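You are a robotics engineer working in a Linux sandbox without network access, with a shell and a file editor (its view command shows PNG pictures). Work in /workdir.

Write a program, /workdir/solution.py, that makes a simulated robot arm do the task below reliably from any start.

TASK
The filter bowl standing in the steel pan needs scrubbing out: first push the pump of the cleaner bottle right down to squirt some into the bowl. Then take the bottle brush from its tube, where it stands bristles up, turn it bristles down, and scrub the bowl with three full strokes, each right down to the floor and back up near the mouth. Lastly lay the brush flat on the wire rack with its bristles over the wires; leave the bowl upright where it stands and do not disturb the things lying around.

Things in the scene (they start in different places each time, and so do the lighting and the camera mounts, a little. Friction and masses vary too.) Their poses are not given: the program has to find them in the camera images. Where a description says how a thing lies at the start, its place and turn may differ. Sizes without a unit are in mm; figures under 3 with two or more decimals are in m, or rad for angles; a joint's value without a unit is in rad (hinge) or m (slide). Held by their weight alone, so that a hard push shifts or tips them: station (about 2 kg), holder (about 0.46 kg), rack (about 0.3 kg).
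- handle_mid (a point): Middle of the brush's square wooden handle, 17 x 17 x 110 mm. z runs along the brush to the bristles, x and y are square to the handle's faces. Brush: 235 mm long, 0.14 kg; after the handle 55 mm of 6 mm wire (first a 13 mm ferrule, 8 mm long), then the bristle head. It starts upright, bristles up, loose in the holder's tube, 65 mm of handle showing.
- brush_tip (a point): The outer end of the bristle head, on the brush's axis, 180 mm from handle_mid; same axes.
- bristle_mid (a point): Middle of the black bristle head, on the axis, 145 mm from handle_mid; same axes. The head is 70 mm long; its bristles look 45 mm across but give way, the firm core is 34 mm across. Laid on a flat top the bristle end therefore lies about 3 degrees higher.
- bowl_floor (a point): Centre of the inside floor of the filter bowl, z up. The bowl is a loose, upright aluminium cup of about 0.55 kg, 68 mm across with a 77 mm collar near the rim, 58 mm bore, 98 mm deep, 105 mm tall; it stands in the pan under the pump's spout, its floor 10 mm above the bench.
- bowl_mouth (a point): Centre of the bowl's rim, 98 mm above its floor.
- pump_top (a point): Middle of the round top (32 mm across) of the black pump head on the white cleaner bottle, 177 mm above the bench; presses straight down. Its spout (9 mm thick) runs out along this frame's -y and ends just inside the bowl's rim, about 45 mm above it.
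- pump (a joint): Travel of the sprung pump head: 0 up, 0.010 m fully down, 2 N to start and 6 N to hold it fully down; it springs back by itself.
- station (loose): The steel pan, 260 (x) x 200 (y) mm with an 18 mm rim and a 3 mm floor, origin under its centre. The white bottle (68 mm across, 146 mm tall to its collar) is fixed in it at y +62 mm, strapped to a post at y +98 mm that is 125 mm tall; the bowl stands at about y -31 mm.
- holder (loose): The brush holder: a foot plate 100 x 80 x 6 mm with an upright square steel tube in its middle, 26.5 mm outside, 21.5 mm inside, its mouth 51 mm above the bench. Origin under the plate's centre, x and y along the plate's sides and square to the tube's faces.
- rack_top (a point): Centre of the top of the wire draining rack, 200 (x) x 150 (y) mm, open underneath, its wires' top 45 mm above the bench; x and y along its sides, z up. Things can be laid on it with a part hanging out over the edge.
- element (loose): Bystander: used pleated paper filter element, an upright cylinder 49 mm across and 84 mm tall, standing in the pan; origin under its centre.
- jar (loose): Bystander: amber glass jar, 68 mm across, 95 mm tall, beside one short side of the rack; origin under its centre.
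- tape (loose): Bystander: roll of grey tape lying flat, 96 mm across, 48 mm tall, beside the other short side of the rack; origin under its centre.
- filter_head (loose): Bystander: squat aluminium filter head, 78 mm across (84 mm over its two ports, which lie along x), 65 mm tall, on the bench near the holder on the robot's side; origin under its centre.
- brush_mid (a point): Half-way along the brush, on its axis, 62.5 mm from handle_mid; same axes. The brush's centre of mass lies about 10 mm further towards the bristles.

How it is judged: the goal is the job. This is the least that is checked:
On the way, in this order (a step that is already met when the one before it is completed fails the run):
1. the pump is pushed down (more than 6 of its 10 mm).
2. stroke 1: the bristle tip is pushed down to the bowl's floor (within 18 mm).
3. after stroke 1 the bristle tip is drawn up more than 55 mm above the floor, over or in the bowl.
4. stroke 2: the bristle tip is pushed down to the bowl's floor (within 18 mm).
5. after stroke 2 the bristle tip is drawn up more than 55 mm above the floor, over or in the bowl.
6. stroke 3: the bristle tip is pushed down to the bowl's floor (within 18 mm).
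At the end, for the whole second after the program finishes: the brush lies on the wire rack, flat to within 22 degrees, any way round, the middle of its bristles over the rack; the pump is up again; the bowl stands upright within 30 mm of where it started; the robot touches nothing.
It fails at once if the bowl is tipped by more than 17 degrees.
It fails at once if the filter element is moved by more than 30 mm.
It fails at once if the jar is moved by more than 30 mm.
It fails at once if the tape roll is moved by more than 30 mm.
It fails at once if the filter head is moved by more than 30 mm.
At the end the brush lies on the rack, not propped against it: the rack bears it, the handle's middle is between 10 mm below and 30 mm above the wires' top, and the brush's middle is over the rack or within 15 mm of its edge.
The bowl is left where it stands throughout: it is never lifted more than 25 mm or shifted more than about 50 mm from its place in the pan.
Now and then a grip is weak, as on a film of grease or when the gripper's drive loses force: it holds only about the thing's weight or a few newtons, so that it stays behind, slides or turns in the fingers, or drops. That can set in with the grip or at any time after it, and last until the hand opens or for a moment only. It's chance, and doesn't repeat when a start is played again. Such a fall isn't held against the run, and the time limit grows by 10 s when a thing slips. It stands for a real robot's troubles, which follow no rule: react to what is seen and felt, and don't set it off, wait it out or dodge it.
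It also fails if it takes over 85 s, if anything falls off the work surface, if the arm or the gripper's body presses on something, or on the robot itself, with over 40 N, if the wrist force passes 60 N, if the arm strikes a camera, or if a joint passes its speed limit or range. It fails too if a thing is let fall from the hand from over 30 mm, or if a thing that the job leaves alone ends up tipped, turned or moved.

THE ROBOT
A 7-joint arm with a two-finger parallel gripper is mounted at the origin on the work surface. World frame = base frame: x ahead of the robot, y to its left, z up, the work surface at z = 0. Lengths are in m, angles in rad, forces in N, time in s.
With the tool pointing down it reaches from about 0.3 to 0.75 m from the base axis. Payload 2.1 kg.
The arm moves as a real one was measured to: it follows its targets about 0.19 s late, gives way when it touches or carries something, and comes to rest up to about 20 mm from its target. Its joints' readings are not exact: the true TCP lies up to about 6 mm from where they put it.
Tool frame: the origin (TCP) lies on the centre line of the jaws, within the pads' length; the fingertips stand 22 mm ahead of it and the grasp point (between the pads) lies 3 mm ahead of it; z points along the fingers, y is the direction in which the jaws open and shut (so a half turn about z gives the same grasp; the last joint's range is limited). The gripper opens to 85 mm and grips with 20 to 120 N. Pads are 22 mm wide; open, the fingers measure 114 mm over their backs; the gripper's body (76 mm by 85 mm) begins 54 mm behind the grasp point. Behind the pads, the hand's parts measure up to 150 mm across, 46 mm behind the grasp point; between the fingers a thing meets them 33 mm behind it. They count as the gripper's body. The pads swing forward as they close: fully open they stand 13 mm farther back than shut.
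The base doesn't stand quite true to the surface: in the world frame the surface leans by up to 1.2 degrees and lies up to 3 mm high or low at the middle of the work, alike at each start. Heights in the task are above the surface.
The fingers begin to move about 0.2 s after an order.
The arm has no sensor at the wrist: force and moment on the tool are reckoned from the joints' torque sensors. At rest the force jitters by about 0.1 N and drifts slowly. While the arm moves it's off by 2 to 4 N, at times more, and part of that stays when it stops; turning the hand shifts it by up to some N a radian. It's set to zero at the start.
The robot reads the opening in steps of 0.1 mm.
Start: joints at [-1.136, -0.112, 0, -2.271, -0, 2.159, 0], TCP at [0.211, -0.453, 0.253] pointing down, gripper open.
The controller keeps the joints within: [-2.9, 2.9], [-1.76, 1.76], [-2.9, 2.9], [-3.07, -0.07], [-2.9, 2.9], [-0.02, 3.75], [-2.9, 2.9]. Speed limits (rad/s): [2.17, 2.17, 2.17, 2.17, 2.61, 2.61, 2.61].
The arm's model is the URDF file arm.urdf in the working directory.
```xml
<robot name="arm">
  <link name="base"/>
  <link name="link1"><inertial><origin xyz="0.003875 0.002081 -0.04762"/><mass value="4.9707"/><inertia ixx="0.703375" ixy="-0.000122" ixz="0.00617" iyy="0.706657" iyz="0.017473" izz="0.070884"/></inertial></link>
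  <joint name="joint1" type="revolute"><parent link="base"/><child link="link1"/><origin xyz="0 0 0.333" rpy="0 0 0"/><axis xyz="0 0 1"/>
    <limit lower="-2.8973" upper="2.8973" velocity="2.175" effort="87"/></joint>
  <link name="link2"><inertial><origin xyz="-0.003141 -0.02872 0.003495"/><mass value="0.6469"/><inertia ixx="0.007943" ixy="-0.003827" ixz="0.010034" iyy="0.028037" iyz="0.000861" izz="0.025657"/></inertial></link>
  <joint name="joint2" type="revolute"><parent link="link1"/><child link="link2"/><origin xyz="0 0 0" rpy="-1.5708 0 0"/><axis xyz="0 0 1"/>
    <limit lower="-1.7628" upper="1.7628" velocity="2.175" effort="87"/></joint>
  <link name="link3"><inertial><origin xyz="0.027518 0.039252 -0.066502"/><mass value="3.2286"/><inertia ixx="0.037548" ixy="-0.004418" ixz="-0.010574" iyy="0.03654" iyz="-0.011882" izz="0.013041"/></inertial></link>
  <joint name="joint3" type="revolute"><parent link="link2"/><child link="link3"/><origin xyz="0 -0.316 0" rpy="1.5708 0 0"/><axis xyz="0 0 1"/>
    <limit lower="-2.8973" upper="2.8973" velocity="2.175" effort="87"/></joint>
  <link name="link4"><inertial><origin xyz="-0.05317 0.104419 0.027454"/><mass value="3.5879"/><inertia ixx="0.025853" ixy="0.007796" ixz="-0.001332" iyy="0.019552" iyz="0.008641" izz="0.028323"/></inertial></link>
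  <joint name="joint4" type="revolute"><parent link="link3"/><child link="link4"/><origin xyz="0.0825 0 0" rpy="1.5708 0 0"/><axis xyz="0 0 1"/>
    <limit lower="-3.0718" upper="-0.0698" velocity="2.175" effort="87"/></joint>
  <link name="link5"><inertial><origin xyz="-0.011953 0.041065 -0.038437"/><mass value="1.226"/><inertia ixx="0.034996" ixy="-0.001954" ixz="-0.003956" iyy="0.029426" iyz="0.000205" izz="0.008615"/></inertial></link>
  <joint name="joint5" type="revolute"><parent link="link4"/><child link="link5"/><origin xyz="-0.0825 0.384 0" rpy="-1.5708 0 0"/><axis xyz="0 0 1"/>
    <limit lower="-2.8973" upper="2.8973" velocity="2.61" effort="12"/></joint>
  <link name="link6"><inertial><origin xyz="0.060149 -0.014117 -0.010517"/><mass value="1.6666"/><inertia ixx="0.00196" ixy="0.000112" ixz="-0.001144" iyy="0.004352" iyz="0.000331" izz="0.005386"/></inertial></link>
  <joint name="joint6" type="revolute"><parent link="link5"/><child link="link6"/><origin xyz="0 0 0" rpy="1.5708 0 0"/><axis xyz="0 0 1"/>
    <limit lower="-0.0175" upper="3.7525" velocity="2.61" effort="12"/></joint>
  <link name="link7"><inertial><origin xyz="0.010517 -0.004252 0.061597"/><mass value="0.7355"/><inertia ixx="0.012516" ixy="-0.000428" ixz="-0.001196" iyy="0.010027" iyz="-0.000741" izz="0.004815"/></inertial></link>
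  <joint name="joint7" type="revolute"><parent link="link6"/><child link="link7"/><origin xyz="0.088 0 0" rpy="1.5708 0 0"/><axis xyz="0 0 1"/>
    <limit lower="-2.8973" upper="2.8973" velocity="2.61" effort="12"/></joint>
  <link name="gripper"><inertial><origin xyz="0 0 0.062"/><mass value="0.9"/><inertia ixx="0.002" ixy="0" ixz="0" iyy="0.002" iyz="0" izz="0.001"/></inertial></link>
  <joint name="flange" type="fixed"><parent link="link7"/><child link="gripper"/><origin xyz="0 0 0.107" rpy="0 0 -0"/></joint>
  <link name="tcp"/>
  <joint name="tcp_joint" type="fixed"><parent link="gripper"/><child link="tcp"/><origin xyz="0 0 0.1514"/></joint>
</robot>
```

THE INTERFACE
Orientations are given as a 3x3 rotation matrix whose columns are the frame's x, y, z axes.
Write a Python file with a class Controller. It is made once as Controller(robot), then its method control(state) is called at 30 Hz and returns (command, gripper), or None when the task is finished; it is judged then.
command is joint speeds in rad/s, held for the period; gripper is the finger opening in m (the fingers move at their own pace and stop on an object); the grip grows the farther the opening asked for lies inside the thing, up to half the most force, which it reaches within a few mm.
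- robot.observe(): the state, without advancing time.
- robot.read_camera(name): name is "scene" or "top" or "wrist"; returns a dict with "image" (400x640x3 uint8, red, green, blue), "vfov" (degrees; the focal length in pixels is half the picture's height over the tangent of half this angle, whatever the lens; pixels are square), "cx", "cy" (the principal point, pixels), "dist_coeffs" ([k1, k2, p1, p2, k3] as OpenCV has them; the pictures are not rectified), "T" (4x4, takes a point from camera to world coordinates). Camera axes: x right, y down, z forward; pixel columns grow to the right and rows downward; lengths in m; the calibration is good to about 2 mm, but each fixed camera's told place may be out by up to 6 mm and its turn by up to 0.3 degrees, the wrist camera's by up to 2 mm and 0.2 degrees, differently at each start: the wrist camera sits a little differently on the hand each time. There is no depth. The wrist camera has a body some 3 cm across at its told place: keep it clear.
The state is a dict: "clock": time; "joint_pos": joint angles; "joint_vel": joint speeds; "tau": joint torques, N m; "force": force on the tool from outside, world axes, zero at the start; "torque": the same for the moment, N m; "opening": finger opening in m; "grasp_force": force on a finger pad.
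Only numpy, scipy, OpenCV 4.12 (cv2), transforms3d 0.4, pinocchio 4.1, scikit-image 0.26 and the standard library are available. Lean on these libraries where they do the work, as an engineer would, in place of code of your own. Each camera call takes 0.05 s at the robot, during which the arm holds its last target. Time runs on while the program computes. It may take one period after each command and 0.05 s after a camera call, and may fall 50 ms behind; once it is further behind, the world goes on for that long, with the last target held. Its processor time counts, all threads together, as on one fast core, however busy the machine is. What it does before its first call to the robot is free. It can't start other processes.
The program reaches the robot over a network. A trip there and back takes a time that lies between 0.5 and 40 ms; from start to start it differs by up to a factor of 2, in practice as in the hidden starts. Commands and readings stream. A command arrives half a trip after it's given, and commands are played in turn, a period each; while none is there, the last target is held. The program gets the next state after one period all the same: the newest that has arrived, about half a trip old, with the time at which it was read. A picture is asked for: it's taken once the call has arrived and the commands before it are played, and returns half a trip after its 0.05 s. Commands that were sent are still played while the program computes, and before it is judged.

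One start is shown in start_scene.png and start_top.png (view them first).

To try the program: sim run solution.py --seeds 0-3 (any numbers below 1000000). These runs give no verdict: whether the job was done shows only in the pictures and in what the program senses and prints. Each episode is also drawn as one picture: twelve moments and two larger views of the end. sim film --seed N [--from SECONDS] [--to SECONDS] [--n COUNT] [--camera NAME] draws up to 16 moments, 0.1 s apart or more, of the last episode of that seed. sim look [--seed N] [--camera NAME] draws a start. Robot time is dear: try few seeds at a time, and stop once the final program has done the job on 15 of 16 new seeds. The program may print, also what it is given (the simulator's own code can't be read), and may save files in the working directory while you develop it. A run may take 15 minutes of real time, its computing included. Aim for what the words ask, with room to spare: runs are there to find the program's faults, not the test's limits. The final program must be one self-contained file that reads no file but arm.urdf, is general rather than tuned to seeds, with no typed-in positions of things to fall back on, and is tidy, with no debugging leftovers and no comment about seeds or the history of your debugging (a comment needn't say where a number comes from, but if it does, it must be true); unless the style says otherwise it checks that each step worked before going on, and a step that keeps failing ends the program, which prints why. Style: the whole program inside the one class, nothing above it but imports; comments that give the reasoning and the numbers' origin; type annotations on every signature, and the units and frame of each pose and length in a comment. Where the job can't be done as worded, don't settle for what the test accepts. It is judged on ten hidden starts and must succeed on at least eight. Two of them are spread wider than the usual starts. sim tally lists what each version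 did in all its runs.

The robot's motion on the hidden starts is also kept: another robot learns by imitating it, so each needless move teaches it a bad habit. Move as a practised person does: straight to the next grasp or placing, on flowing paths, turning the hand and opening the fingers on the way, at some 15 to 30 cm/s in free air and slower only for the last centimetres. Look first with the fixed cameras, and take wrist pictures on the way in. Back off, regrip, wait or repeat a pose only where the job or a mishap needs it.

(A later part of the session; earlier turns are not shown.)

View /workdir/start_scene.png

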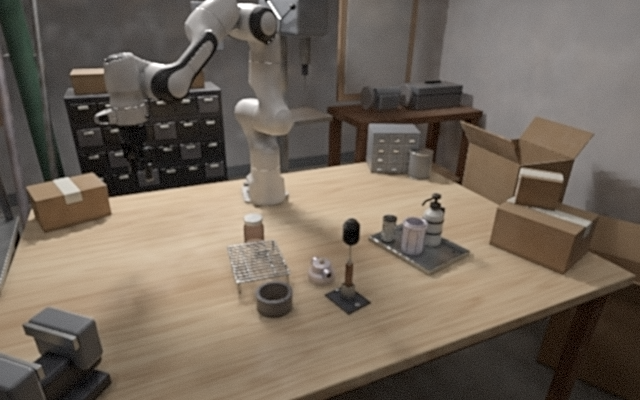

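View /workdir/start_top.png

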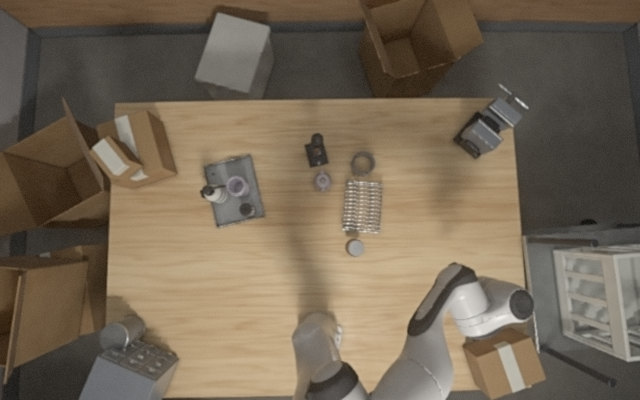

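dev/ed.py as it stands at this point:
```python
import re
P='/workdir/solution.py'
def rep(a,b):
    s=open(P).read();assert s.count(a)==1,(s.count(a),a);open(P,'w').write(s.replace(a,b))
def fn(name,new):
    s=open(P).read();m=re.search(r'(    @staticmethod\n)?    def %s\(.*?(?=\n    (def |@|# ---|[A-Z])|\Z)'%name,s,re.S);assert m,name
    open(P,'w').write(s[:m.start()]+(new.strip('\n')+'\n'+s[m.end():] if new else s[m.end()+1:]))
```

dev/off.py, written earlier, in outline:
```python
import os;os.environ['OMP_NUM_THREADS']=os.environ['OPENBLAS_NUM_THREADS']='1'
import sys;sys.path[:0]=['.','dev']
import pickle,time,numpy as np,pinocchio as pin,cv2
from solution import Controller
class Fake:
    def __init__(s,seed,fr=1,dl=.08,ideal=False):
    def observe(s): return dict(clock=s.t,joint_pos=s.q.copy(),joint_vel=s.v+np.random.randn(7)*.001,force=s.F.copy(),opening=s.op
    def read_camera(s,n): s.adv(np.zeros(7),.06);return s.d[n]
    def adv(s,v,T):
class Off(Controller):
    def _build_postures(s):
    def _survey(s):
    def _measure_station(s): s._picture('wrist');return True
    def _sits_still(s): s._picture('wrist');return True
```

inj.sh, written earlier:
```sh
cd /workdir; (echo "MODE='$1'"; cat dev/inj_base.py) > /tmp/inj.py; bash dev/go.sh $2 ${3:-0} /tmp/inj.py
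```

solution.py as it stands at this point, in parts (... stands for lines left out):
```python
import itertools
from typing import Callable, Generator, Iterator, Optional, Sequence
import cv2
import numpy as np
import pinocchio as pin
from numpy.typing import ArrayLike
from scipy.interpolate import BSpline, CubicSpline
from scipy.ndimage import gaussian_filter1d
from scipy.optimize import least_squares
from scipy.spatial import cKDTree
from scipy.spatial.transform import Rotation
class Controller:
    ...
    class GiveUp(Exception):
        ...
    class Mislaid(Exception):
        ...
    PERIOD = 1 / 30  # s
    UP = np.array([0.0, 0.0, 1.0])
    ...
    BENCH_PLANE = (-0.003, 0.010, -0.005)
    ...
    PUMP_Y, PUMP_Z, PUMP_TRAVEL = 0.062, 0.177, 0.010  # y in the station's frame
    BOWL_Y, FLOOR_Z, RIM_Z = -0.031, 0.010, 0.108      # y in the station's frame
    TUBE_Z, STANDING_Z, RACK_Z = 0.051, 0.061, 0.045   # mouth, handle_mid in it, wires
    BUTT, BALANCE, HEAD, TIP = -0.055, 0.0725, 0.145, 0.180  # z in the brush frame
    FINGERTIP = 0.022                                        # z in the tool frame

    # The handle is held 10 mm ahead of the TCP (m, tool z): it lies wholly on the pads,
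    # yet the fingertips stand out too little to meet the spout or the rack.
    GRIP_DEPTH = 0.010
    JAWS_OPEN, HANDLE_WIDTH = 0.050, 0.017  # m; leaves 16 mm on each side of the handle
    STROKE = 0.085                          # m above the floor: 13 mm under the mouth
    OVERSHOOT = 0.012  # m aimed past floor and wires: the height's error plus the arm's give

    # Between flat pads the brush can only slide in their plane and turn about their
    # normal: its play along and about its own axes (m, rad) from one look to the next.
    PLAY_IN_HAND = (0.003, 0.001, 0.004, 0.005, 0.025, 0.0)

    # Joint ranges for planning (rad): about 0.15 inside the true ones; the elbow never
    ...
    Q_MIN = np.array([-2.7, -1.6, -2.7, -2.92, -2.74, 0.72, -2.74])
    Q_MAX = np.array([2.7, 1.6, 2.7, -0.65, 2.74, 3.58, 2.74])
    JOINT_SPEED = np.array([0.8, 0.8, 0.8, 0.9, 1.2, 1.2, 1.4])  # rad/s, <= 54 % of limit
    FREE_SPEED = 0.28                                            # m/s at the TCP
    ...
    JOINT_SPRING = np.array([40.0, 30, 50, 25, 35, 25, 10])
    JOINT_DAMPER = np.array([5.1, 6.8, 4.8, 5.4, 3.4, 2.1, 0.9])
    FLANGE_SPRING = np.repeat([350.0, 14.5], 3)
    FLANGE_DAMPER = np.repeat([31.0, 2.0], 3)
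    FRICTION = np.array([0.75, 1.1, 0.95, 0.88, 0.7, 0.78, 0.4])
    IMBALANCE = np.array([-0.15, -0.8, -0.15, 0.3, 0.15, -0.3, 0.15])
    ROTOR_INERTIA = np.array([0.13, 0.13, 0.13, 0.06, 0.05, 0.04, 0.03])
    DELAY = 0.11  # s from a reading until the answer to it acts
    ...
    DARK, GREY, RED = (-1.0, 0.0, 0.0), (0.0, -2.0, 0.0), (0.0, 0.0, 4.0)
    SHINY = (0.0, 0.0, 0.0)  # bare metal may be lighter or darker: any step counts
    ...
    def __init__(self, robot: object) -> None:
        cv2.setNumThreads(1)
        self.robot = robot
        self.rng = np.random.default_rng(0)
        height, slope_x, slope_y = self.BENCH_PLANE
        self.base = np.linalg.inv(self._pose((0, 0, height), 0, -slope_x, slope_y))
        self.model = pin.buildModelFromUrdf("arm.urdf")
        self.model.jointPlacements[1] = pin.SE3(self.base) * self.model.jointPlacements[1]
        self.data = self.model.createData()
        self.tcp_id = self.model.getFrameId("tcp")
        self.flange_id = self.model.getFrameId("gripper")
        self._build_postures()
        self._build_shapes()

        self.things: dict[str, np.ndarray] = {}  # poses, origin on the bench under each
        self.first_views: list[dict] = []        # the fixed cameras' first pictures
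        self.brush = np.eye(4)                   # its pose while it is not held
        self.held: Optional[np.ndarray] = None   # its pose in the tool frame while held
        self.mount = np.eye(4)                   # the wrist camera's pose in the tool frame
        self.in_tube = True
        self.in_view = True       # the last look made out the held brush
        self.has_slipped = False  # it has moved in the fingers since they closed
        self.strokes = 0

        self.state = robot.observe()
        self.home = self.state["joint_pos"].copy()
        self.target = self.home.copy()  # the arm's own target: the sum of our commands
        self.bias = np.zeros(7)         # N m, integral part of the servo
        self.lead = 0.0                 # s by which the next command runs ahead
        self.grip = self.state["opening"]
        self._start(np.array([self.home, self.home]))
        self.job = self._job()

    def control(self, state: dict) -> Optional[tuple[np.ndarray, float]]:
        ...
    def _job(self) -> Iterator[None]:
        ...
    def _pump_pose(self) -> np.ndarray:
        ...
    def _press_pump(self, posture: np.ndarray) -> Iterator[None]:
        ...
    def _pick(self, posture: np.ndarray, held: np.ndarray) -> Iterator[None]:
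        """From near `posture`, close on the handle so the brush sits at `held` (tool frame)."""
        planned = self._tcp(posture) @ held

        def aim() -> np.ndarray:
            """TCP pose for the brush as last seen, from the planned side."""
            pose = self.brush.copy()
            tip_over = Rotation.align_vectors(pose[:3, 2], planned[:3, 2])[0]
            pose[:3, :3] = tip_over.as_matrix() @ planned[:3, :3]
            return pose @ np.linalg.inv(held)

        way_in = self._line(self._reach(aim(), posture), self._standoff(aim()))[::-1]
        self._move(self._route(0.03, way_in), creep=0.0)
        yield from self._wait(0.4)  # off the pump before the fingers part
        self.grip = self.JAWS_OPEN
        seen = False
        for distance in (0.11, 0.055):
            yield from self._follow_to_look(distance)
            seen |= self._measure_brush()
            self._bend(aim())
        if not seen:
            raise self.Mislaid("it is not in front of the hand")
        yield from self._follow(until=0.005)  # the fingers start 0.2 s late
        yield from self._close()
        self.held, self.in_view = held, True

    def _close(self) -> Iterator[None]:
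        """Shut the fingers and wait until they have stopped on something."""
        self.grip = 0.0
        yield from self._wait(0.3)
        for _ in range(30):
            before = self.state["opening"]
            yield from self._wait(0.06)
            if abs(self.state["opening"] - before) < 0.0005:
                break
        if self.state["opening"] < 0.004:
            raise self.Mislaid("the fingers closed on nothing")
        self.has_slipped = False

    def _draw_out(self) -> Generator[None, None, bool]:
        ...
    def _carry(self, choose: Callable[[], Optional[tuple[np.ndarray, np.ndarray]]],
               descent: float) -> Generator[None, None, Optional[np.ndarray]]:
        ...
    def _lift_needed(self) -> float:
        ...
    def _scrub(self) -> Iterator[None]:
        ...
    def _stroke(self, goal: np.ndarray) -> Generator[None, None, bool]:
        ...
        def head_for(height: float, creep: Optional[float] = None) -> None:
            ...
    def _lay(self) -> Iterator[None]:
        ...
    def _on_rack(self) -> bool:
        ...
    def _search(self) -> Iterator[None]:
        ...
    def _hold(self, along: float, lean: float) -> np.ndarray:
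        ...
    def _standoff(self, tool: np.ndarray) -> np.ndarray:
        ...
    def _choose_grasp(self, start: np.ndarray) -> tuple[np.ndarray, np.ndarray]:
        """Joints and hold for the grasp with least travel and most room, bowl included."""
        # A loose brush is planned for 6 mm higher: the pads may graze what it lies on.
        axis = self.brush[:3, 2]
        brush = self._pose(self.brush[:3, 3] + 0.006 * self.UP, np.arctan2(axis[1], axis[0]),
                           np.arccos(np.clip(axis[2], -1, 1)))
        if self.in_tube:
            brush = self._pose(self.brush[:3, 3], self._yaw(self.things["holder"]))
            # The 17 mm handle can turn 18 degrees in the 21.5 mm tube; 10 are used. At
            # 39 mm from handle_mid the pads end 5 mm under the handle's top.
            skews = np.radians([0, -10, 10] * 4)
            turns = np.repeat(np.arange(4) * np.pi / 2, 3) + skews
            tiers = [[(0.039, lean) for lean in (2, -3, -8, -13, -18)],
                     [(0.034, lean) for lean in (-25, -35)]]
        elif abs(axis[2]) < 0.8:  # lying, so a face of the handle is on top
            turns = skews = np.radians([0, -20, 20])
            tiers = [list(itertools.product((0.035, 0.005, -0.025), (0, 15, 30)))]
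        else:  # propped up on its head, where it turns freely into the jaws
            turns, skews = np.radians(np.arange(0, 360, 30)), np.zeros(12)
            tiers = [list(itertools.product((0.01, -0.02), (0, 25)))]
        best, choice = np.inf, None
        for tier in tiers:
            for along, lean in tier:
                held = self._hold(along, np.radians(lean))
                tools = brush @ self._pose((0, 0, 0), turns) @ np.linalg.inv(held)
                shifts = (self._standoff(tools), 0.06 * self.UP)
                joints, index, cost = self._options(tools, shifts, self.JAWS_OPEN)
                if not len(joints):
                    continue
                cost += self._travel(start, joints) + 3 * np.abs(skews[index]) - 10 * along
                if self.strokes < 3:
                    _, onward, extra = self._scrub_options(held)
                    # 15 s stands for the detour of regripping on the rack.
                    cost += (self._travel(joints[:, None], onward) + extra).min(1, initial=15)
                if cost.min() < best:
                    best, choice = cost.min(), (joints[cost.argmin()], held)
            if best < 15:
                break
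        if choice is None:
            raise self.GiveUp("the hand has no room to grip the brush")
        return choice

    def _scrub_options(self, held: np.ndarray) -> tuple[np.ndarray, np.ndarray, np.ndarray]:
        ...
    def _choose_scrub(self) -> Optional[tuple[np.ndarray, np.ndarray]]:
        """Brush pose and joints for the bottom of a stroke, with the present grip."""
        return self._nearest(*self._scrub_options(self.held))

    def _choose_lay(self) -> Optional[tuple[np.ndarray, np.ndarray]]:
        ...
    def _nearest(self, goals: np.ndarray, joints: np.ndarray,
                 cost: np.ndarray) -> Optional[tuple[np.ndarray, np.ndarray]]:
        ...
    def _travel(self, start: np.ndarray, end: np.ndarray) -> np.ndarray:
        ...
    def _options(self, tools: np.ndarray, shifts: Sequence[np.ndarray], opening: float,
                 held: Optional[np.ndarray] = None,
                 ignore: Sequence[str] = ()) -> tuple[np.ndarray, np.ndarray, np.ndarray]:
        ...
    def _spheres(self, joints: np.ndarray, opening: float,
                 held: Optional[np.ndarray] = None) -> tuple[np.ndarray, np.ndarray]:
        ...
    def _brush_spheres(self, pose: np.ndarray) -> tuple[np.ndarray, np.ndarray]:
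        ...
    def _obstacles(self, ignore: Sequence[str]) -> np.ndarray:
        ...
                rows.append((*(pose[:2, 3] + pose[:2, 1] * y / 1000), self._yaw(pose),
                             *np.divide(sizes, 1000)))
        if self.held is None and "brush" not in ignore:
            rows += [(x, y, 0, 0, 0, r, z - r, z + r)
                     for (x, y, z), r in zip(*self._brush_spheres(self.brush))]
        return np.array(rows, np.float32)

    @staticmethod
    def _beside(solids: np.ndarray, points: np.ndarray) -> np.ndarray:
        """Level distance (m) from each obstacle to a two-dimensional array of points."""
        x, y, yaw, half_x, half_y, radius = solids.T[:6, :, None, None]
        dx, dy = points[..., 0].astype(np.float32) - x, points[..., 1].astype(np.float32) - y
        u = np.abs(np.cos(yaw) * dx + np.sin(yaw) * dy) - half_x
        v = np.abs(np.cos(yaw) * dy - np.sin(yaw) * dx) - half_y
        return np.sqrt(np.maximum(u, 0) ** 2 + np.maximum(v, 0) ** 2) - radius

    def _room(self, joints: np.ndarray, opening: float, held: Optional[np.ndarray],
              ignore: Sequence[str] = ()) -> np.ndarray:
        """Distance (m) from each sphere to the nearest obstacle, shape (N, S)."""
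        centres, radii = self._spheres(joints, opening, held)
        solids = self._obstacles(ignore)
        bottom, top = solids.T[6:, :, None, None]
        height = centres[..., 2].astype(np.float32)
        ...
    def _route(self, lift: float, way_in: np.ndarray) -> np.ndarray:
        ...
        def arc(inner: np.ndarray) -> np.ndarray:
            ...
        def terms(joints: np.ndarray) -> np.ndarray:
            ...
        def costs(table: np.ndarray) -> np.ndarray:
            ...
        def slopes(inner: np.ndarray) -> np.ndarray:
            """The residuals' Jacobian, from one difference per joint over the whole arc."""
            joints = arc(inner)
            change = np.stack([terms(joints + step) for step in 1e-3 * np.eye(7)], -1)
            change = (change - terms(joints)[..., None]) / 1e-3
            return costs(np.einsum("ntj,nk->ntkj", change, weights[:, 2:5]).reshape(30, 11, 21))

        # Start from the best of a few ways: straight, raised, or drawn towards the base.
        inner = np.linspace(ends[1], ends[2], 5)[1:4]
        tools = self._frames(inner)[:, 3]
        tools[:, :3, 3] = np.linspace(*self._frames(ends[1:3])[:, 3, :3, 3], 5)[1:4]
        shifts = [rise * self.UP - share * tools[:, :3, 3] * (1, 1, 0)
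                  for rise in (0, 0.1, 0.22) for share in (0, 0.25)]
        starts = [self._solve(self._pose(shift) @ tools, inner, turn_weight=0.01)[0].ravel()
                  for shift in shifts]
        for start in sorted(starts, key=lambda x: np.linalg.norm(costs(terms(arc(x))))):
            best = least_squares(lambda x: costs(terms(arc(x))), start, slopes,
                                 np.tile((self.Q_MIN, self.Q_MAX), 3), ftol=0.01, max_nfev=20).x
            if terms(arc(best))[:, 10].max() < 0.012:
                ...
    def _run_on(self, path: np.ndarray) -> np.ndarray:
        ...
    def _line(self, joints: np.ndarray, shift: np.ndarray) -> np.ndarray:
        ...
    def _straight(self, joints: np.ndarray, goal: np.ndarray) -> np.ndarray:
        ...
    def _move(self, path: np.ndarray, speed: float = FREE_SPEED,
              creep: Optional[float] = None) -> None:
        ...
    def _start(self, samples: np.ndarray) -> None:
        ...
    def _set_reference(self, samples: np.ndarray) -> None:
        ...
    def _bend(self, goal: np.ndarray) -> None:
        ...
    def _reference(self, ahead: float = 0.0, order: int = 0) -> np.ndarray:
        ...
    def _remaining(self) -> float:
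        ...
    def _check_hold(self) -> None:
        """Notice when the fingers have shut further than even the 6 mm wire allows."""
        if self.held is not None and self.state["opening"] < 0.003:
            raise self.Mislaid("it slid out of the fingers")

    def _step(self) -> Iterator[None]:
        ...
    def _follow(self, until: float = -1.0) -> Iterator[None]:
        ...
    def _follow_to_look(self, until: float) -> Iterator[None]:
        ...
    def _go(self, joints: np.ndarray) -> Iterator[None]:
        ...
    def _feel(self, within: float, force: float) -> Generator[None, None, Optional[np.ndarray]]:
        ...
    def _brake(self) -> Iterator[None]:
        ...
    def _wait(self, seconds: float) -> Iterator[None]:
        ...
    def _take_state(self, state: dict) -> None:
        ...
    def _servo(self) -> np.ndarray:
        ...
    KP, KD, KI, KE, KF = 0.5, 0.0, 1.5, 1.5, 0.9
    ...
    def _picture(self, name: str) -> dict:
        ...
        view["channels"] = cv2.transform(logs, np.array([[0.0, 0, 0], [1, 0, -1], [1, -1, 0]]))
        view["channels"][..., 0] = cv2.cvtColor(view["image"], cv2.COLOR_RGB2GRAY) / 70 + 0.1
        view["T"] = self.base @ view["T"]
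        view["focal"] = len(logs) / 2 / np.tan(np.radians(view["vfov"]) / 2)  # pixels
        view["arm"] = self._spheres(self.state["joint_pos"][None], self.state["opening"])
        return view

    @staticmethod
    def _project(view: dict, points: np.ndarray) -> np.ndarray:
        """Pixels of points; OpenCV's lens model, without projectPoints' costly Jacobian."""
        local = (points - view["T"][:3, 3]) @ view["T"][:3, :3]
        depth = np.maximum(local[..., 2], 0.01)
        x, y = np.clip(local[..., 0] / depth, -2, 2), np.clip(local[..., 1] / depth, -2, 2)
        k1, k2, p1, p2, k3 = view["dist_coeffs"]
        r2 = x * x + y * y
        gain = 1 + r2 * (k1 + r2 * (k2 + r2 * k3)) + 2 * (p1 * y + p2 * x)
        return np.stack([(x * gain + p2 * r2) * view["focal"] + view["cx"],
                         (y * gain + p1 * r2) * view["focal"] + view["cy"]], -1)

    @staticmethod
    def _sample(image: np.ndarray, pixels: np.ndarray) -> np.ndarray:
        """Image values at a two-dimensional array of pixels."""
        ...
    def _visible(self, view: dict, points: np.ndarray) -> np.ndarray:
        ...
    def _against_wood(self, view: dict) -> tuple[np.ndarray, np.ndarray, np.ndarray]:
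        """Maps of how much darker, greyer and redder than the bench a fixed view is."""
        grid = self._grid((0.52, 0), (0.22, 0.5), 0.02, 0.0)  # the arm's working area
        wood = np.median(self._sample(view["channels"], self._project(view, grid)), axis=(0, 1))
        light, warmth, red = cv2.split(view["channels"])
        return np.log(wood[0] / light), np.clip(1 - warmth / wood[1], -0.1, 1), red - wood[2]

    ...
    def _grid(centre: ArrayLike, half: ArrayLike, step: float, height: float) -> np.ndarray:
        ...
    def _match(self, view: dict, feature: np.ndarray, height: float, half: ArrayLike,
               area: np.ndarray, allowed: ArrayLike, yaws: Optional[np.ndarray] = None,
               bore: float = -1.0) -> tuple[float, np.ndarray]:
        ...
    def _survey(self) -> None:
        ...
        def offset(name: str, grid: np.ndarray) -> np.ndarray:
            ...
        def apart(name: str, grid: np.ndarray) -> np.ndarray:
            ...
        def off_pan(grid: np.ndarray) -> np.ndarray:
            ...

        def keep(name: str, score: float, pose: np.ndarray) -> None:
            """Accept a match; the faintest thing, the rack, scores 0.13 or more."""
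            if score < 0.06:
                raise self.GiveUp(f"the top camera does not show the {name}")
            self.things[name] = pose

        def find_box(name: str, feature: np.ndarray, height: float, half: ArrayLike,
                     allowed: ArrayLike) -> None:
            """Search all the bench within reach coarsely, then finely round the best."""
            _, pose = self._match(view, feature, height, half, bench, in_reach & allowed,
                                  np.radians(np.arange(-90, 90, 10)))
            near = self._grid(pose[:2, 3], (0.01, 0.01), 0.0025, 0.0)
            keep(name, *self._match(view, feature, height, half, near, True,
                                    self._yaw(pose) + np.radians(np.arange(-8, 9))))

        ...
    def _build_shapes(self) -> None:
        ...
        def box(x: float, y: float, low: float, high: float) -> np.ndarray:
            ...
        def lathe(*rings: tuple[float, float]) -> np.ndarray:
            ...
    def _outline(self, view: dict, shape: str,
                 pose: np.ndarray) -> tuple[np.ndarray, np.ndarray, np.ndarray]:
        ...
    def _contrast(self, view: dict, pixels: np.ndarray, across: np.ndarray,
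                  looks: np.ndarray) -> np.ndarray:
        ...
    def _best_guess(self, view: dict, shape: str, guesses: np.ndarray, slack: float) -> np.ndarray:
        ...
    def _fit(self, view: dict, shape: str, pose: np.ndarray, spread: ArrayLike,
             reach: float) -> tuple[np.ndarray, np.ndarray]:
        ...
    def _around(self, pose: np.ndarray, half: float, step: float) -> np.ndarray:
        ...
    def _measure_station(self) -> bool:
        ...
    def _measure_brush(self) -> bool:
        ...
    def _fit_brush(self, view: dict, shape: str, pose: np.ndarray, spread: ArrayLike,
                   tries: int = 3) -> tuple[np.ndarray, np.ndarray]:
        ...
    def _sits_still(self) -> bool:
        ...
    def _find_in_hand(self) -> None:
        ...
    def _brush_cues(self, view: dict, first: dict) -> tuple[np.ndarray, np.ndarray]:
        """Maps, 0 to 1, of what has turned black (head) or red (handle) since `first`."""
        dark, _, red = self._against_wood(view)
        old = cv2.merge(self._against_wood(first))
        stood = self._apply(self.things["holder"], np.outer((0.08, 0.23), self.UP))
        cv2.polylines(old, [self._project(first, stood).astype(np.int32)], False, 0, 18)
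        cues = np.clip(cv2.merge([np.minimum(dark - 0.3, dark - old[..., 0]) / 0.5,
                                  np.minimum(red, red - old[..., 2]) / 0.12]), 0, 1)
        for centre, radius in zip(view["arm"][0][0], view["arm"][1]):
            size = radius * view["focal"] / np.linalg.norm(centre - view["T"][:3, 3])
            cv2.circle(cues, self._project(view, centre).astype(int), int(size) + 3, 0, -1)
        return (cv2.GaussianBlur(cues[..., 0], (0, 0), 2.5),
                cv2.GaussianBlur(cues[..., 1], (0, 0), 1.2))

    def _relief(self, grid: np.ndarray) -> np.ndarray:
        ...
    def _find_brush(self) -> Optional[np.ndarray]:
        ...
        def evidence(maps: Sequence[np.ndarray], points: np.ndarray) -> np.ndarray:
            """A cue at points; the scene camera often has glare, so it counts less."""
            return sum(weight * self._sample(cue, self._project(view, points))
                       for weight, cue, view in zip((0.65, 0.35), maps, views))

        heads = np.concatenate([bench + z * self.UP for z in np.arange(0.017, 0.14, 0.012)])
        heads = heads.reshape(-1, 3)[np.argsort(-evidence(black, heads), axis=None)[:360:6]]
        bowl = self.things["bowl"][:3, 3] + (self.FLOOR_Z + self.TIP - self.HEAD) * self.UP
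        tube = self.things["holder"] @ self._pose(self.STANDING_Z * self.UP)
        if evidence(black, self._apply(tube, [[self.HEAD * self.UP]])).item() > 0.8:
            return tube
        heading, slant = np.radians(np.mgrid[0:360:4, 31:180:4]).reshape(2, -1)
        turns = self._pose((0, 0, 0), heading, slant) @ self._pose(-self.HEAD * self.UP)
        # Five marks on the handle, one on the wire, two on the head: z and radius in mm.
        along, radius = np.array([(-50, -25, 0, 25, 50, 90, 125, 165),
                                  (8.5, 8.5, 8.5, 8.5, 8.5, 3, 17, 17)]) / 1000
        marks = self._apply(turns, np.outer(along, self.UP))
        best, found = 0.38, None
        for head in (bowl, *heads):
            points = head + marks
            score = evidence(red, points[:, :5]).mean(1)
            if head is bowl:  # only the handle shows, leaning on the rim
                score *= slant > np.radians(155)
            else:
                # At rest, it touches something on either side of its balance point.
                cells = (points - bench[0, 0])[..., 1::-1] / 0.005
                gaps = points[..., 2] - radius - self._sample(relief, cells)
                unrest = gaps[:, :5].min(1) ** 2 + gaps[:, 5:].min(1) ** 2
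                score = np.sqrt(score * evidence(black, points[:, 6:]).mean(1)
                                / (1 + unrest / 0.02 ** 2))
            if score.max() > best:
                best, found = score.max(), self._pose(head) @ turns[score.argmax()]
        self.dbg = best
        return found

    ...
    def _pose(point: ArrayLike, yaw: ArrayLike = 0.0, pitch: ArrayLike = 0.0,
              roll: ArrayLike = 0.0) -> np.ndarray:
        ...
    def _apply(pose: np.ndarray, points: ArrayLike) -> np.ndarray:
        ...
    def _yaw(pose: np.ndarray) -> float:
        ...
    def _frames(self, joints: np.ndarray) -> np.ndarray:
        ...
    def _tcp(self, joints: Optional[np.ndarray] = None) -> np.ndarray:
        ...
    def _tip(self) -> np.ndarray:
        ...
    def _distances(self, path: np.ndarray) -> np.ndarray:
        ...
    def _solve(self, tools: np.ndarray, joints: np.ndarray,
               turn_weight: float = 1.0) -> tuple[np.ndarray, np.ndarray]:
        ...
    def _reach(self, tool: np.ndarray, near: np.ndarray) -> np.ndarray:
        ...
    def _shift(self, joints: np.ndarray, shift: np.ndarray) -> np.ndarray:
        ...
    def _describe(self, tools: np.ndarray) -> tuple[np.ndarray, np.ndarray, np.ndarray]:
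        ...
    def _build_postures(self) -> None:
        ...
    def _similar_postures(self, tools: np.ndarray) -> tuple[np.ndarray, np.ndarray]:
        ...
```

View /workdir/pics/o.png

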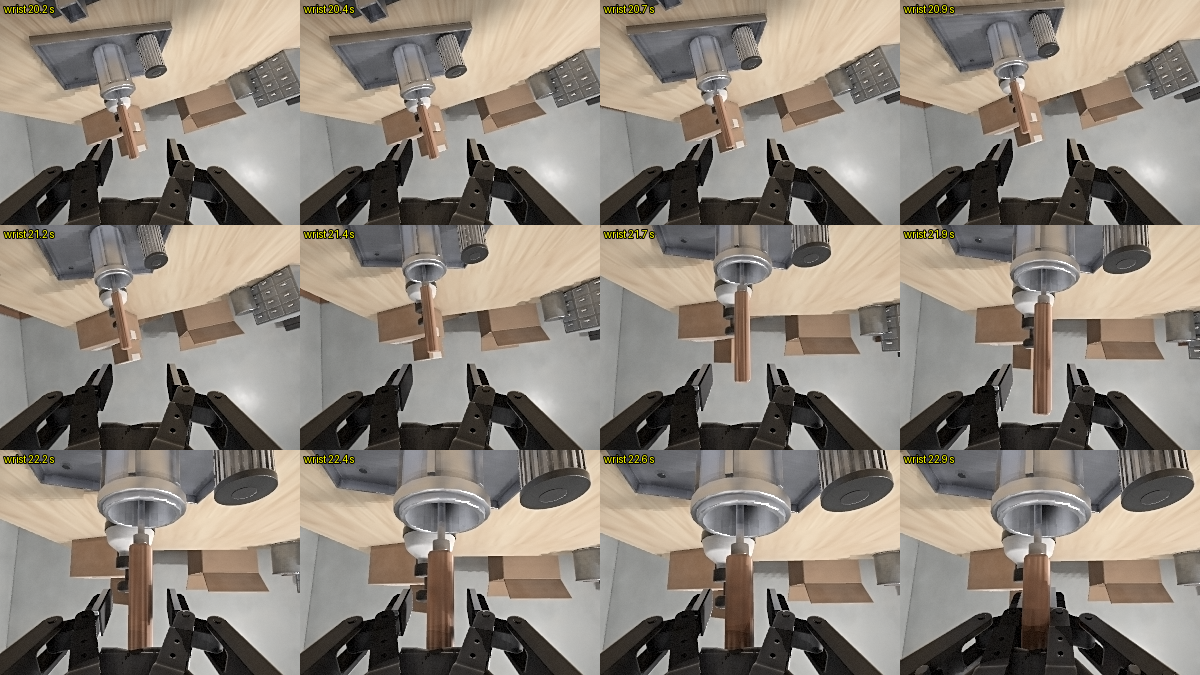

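```bash
cd /workdir; python - <<'E'
import sys;sys.path.insert(0,'/workdir/dev')
from ed import *
rep('''            pose = self.brush.copy()
            tip_over = Rotation.align_vectors(pose[:3, 2], planned[:3, 2])[0]
            pose[:3, :3] = tip_over.as_matrix() @ planned[:3, :3]
            return pose @ np.linalg.inv(held)''','''            return self._spun_like(self.brush, planned) @ np.linalg.inv(held)''')
rep('''    @staticmethod
    def _yaw(''','''    @staticmethod
    def _spun_like(pose: np.ndarray, model: np.ndarray) -> np.ndarray:
        """`pose`, turned about its own z axis to be as like `model` as it can."""
        tip_over = Rotation.align_vectors(pose[:3, 2], model[:3, 2])[0]
        spun = pose.copy()
        spun[:3, :3] = tip_over.as_matrix() @ model[:3, :3]
        return spun

    @staticmethod
    def _yaw(''')
rep("for distance in (0.11, 0.055):","for distance in (0.11, 0.055) if self.in_tube else (0.14, 0.07, 0.025):")
rep('''turns[score.argmax()]
        self.dbg = best
''','''turns[score.argmax()]
                if head is bowl:  # its faces still point the way they were put in
                    found = self._spun_like(found, self.in_bowl)
''')
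rep('''        return self._nearest(*self._scrub_options(self.held))''','''        choice = self._nearest(*self._scrub_options(self.held))
        if choice is not None:
            self.in_bowl = choice[0]
        return choice''')
rep('''        self.mount = np.eye(4) ''','''        self.in_bowl = np.eye(4)                 # its pose at the bottom of a stroke
        self.mount = np.eye(4) ''')
s=open(P).read();a=s.index("        # A loose brush is planned");b=s.index("        best, choice = np.inf, None")
s=s[:a]+'''        # The 17 mm handle can turn 18 degrees in the 21.5 mm tube; 10 may be used.
        skews = np.radians([0, -10, 10] * 4)
        turns = np.repeat(np.arange(4) * np.pi / 2, 3) + skews
        brush, axis = self.brush, self.brush[:3, 2]
        # Tiers of (along, lean) for _hold, in m and degrees; a later tier is a fallback.
        if self.in_tube:
            brush = self._spun_like(brush, self.things["holder"])
            # At 39 mm from handle_mid the pads end 5 mm under the handle's top. A hand
            # that points down here points up at the bowl, so it has to be nearly level.
            tiers = [itertools.product((0.039,), (2, -3, -8, -13, -18)),
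                     itertools.product((0.034,), (-25, -35))]
        elif abs(axis[2]) < 0.8:
            # Lying, with a face on top. It is planned for 6 mm higher than it is, since
            # the pads may graze what it lies on.
            brush = self._pose(brush[:3, 3] + 0.006 * self.UP, np.arctan2(axis[1], axis[0]),
                               np.arccos(axis[2]))
            turns = skews = np.radians([0, -20, 20])
            tiers = [itertools.product((0.035, 0.005, -0.025), (0, 15, 30))]
        else:  # standing on its head
            tiers = [itertools.product((0.01, -0.02), (0, 12))]
'''+s[b:];open(P,'w').write(s)
rep('''        if self.state["opening"] < 0.004:''','''        if self.state["opening"] < self.JAWS_EMPTY:''')
rep('''self.state["opening"] < 0.003:''','''self.state["opening"] < self.JAWS_EMPTY:''')
rep('''on each side of the handle
''','''on each side of the handle
    JAWS_EMPTY = 0.0015                     # m; squeezing the wire they still read 3 mm
''')
rep('''            if terms(arc(best))[:, 10].max() < 0.012:''','''            if (wanted - self._room(arc(best), opening, self.held)).max() < 0.012:''')
rep('''        for centre, radius in zip(view["arm"][0][0], view["arm"][1]):
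            size = radius * view["focal"] / np.linalg.norm(centre - view["T"][:3, 3])
            cv2.circle(cues, self._project(view, centre).astype(int), int(size) + 3, 0, -1)
''','')
rep('''        return np.log(wood[0] / light), np.clip(1 - warmth / wood[1], -0.1, 1), red - wood[2]''','''        maps = cv2.merge([np.log(wood[0] / light), np.clip(1 - warmth / wood[1], -0.1, 1),
                          red - wood[2]])
        for centre, radius in zip(view["arm"][0][0], view["arm"][1]):  # blank out the arm
            size = radius * view["focal"] / ((centre - view["T"][:3, 3]) @ view["T"][:3, 2])
            cv2.circle(maps, self._project(view, centre).astype(int), int(size) + 3, 0, -1)
        return cv2.split(maps)''')
s=open(P).read();a=s.index("        def keep(");b=s.index("        def find_box")
s=s[:a]+s[b:]
s=s.replace('''            keep(name, *self._match(view, feature, height, half, near, True,
                                    self._yaw(pose) + np.radians(np.arange(-8, 9))))
''','''            score, self.things[name] = self._match(view, feature, height, half, near, True,
                                                   self._yaw(pose) + np.radians(range(-8, 9)))
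            if score < 0.06:  # half of what the faintest thing, the rack, usually scores
                raise self.GiveUp(f"the top camera does not show the {name}")

        def find_disc(name: str, feature: np.ndarray, height: float, radius: float,
                      allowed: np.ndarray, bore: float = -1.0) -> None:
            """Search `area` for a round bystander; it is only needed to keep clear of it."""
            _, self.things[name] = self._match(view, feature, height, radius, area, allowed,
                                               bore=bore)
''')
import re
s=re.sub(r'keep\((".*?"), \*self._match\(view, (.*?), area, (.*)\)\)\n',r'find_disc(\1, \2, \3)\n',s)
open(P,'w').write(s)
E
python dev/plan.py 1000 1400 > /tmp/w.txt; grep -c Done /tmp/w.txt; grep -c NOSC /tmp/w.txt; grep -E "Stop" /tmp/w.txt | cut -c1-430
mkdir -p data/look; for s in $(seq 500 659); do mv $(sim look --seed $s --camera top | awk '{print $2}') data/look/$s.png; done
cat > dev/t8.py <<'E'
from off import *
r=Fake(4);R=[];import copy
for s in range(500,660):
    r.d['top']['image']=cv2.imread(f'data/look/{s}.png')[...,::-1].copy();c=Off(r);m=c._match;sc=[]
    def f(*a,**k): o=m(*a,**k);sc.append(o[0]);return o
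    c._match=f;c._survey();T=c.things;lo=lambda a,b:(np.linalg.inv(T[b])@T[a])[:2,3];p=lambda a:np.r_[T[a][:2,3],c._yaw(T[a])]
    R.append(np.r_[p('station'),p('holder'),p('rack'),lo('element','station'),lo('filter_head','holder'),abs(lo('jar','rack')),abs(lo('tape','rack')),np.array(sc)[[1,3,5,6,7,8,9]]])
R=np.array(R);np.set_printoptions(precision=3,linewidth=250);print(np.percentile(R,[0,2,50,98,100],axis=0));print(R.argmin(0)+500,R.argmax(0)+500)
E
python dev/t8.py
```

```bash
cd /workdir; sed -i "s/'lift':.5/'lift':.36/" dev/inj_base.py; bash dev/inj.sh bowldrop 10 1 | grep -v "held tip"; bash dev/inj.sh lift 1;  bash dev/inj.sh carrydrop 7;  bash dev/inj.sh slide 13
```

```text
400
10
[[ 0.362 -0.402 -0.628  0.472 -0.168 -0.865  0.353 -0.413 -1.606 -0.106 -0.063 -0.196 -0.269  0.125  0.     0.126  0.     0.432  0.34   0.099  0.017  0.     0.142  0.228]
 [ 0.385 -0.371 -0.541  0.493 -0.129 -0.752  0.379 -0.383 -1.368 -0.102 -0.062 -0.153 -0.019  0.14   0.001  0.155  0.001  0.48   0.358  0.106  0.041  0.023  0.381  0.26 ]
 [ 0.518 -0.154 -0.017  0.612 -0.032 -0.099  0.515  0.149 -0.035 -0.087 -0.045 -0.137 -0.001  0.165  0.025  0.167  0.021  0.612  0.505  0.177  0.279  0.614  0.494  0.401]
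 [ 0.63   0.39   0.601  0.721  0.14   0.665  0.684  0.396  0.416 -0.077 -0.02  -0.118  0.019  0.217  0.069  0.192  0.073  0.698  0.651  0.237  0.392  0.729  0.579  0.548]
 [ 0.684  0.409  3.002  0.751  0.152  0.728  0.747  0.42   1.1    0.091  0.046  0.015  0.171  0.286  0.08   0.232  0.079  0.732  0.68   0.243  0.403  0.753  0.615  0.59 ]]
[562 612 517 644 555 526 539 571 536 577 561 654 526 631 501 526 521 514 569 549 631 551 654 608] [501 538 538 624 540 596 505 640 510 587 538 526 654 640 640 631 631 540 631 598 582 563 525 641]
```

```text
seed 10: ran (30.75 s, 1.73 s of it while the program computed)
  peaks : {'wrist_N': 14.16, 'joint_speed': 0.6}
    0.2 holder 1.00 [553.4   6.9   0. ] [2. 0. 0.]
    3.7 station 0.82 [573.9 201.3  -1. ] [-15.8   0.    0. ]
    3.7 bowl 0.78 [568.9 173.4  -1. ] [-15.8   0.    0. ]
    4.8 feel [-5.7 -1.1 14.4] z -9.6
    7.1 brush in tube 0.93 [555.8   7.9  53.4] [ 3.5 -0.1 -0.3]
    7.5 brush in tube 0.94 [555.2   9.1  54.6] [ 1.1 -0.3 -0.3]
    12.8 feel [-0.7 -1.1  8. ] z 8.8
    14.8 feel [-2.8  0.6  5.3] z 8.7
    16.9 feel [-1.4 -0.4  7.3] z 8.7
    16.9 INJECT bowldrop
    Looking for the brush: it slid out of the fingers.
    19.6 FIND (array([571. , 174.7, 189. ]), array([ -0.1,  -0.1, -10. ]))
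    20.0 FIND (array([571. , 174.7, 189. ]), array([ -0.1,  -0.1, -10. ]))
    21.7 brush 0.65 [564.6 168.5 185.5] [ 97.1   1.6 179.2]
    21.7 brush 0.80 [565.3 168.6 185.6] [ 92.    3.1 179.4]
    22.0 brush 0.80 [559.1 193.6 182.5] [ 99.5  -1.  179.3]
    22.5 brush 0.87 [564.7 176.9 188.1] [  96.     7.4 -179.8]
    The brush has slipped in the fingers.
    25.3 WIDE True [-165.     1.7   63.1] lean 17.5
    28.0 feel [-0.7  1.8  6.4] z 73.8
    29.4 brush 0.76 [ 499.1 -344.    58.9] [-133.2   89.2   51.5]
    Done: pumped, scrubbed three strokes, brush on the rack.
seed 10 drawn, picture: /workdir/pics/film_50_10.png
1 run
seed 1: ran (32.47 s, 1.15 s of it while the program computed)
  peaks : {'wrist_N': 16.93, 'joint_speed': 0.62}
    3.3 feel [-6.4  1.5 14.8] z -9.8
    7.0 INJECT lift
    8.5 held tip [-140.8    0.     2.6] lean -3.0 open 3.3 gf 59 tipz 323.5 cpu 0.067
    The brush has slipped in the fingers.
    9.1 WIDE True [-78.    1.6   9.7] lean -3.8
    12.7 feel [-2.5  1.   8. ] z 61.8
    21.1 feel [ 0.4 -1.3  5.4] z 9.3
    23.1 feel [-0.6  1.3  4.7] z 9.2
    25.2 feel [-0.3 -0.   8.5] z 9.1
    29.7 feel [-2.5 -3.   5.7] z 61.2
    Done: pumped, scrubbed three strokes, brush on the rack.
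seed 1 drawn, picture: /workdir/pics/film_51_1.png
1 run
seed 7: ran (28.5 s, 1.18 s of it while the program computed)
  peaks : {'wrist_N': 18.02, 'joint_speed': 0.53}
    3.5 feel [-4.   2.2 12.1] z -11.7
    11.6 feel [ 1.6 -1.4  6.8] z 8.6
    13.6 feel [-1.1 -0.6  6.9] z 8.7
    15.7 feel [-1.   0.8  7. ] z 8.7
    17.7 INJECT carrydrop
    Looking for the brush: it slid out of the fingers.
    19.3 FIND (array([521. ,  50. ,   9.4]), array([-5.6, -8.3,  0.5]))
    19.6 FIND (array([516. ,  40. ,   9.4]), array([-5.6, -8.3,  0.5]))
    25.8 feel [-2.2 -2.4  8. ] z 64.2
    Done: pumped, scrubbed three strokes, brush on the rack.
seed 7 drawn, picture: /workdir/pics/film_52_7.png
1 run
seed 13: ran (16.87 s, 1.81 s of it while the program computed)
  peaks : {'wrist_N': 15.64, 'joint_speed': 0.54}
    3.6 feel [-4.8  0.9 15.3] z -12.3
    10.1 INJECT slide
    10.7 held tip [-137.6   -0.5  -21.7] lean -12.7 open 11.2 gf 59 tipz 152.8 cpu 0.081
    The brush has slipped in the fingers.
    11.3 WIDE True [-191.1    3.5   21.9] lean 1.2
    12.7 held tip [-191.1    3.5   21.9] lean 1.2 open 11.0 gf 60 tipz 148.8 cpu 0.080
    The brush has slipped in the fingers.
    13.3 WIDE True [-186.6    3.9    6.1] lean -5.0
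    15.3 feel [0.1 0.8 6.8] z 102.8
    The brush caught 90 mm above the bowl's floor.
    Stopped: something holds the arm back.
seed 13 drawn, picture: /workdir/pics/film_53_13.png
1 run
```

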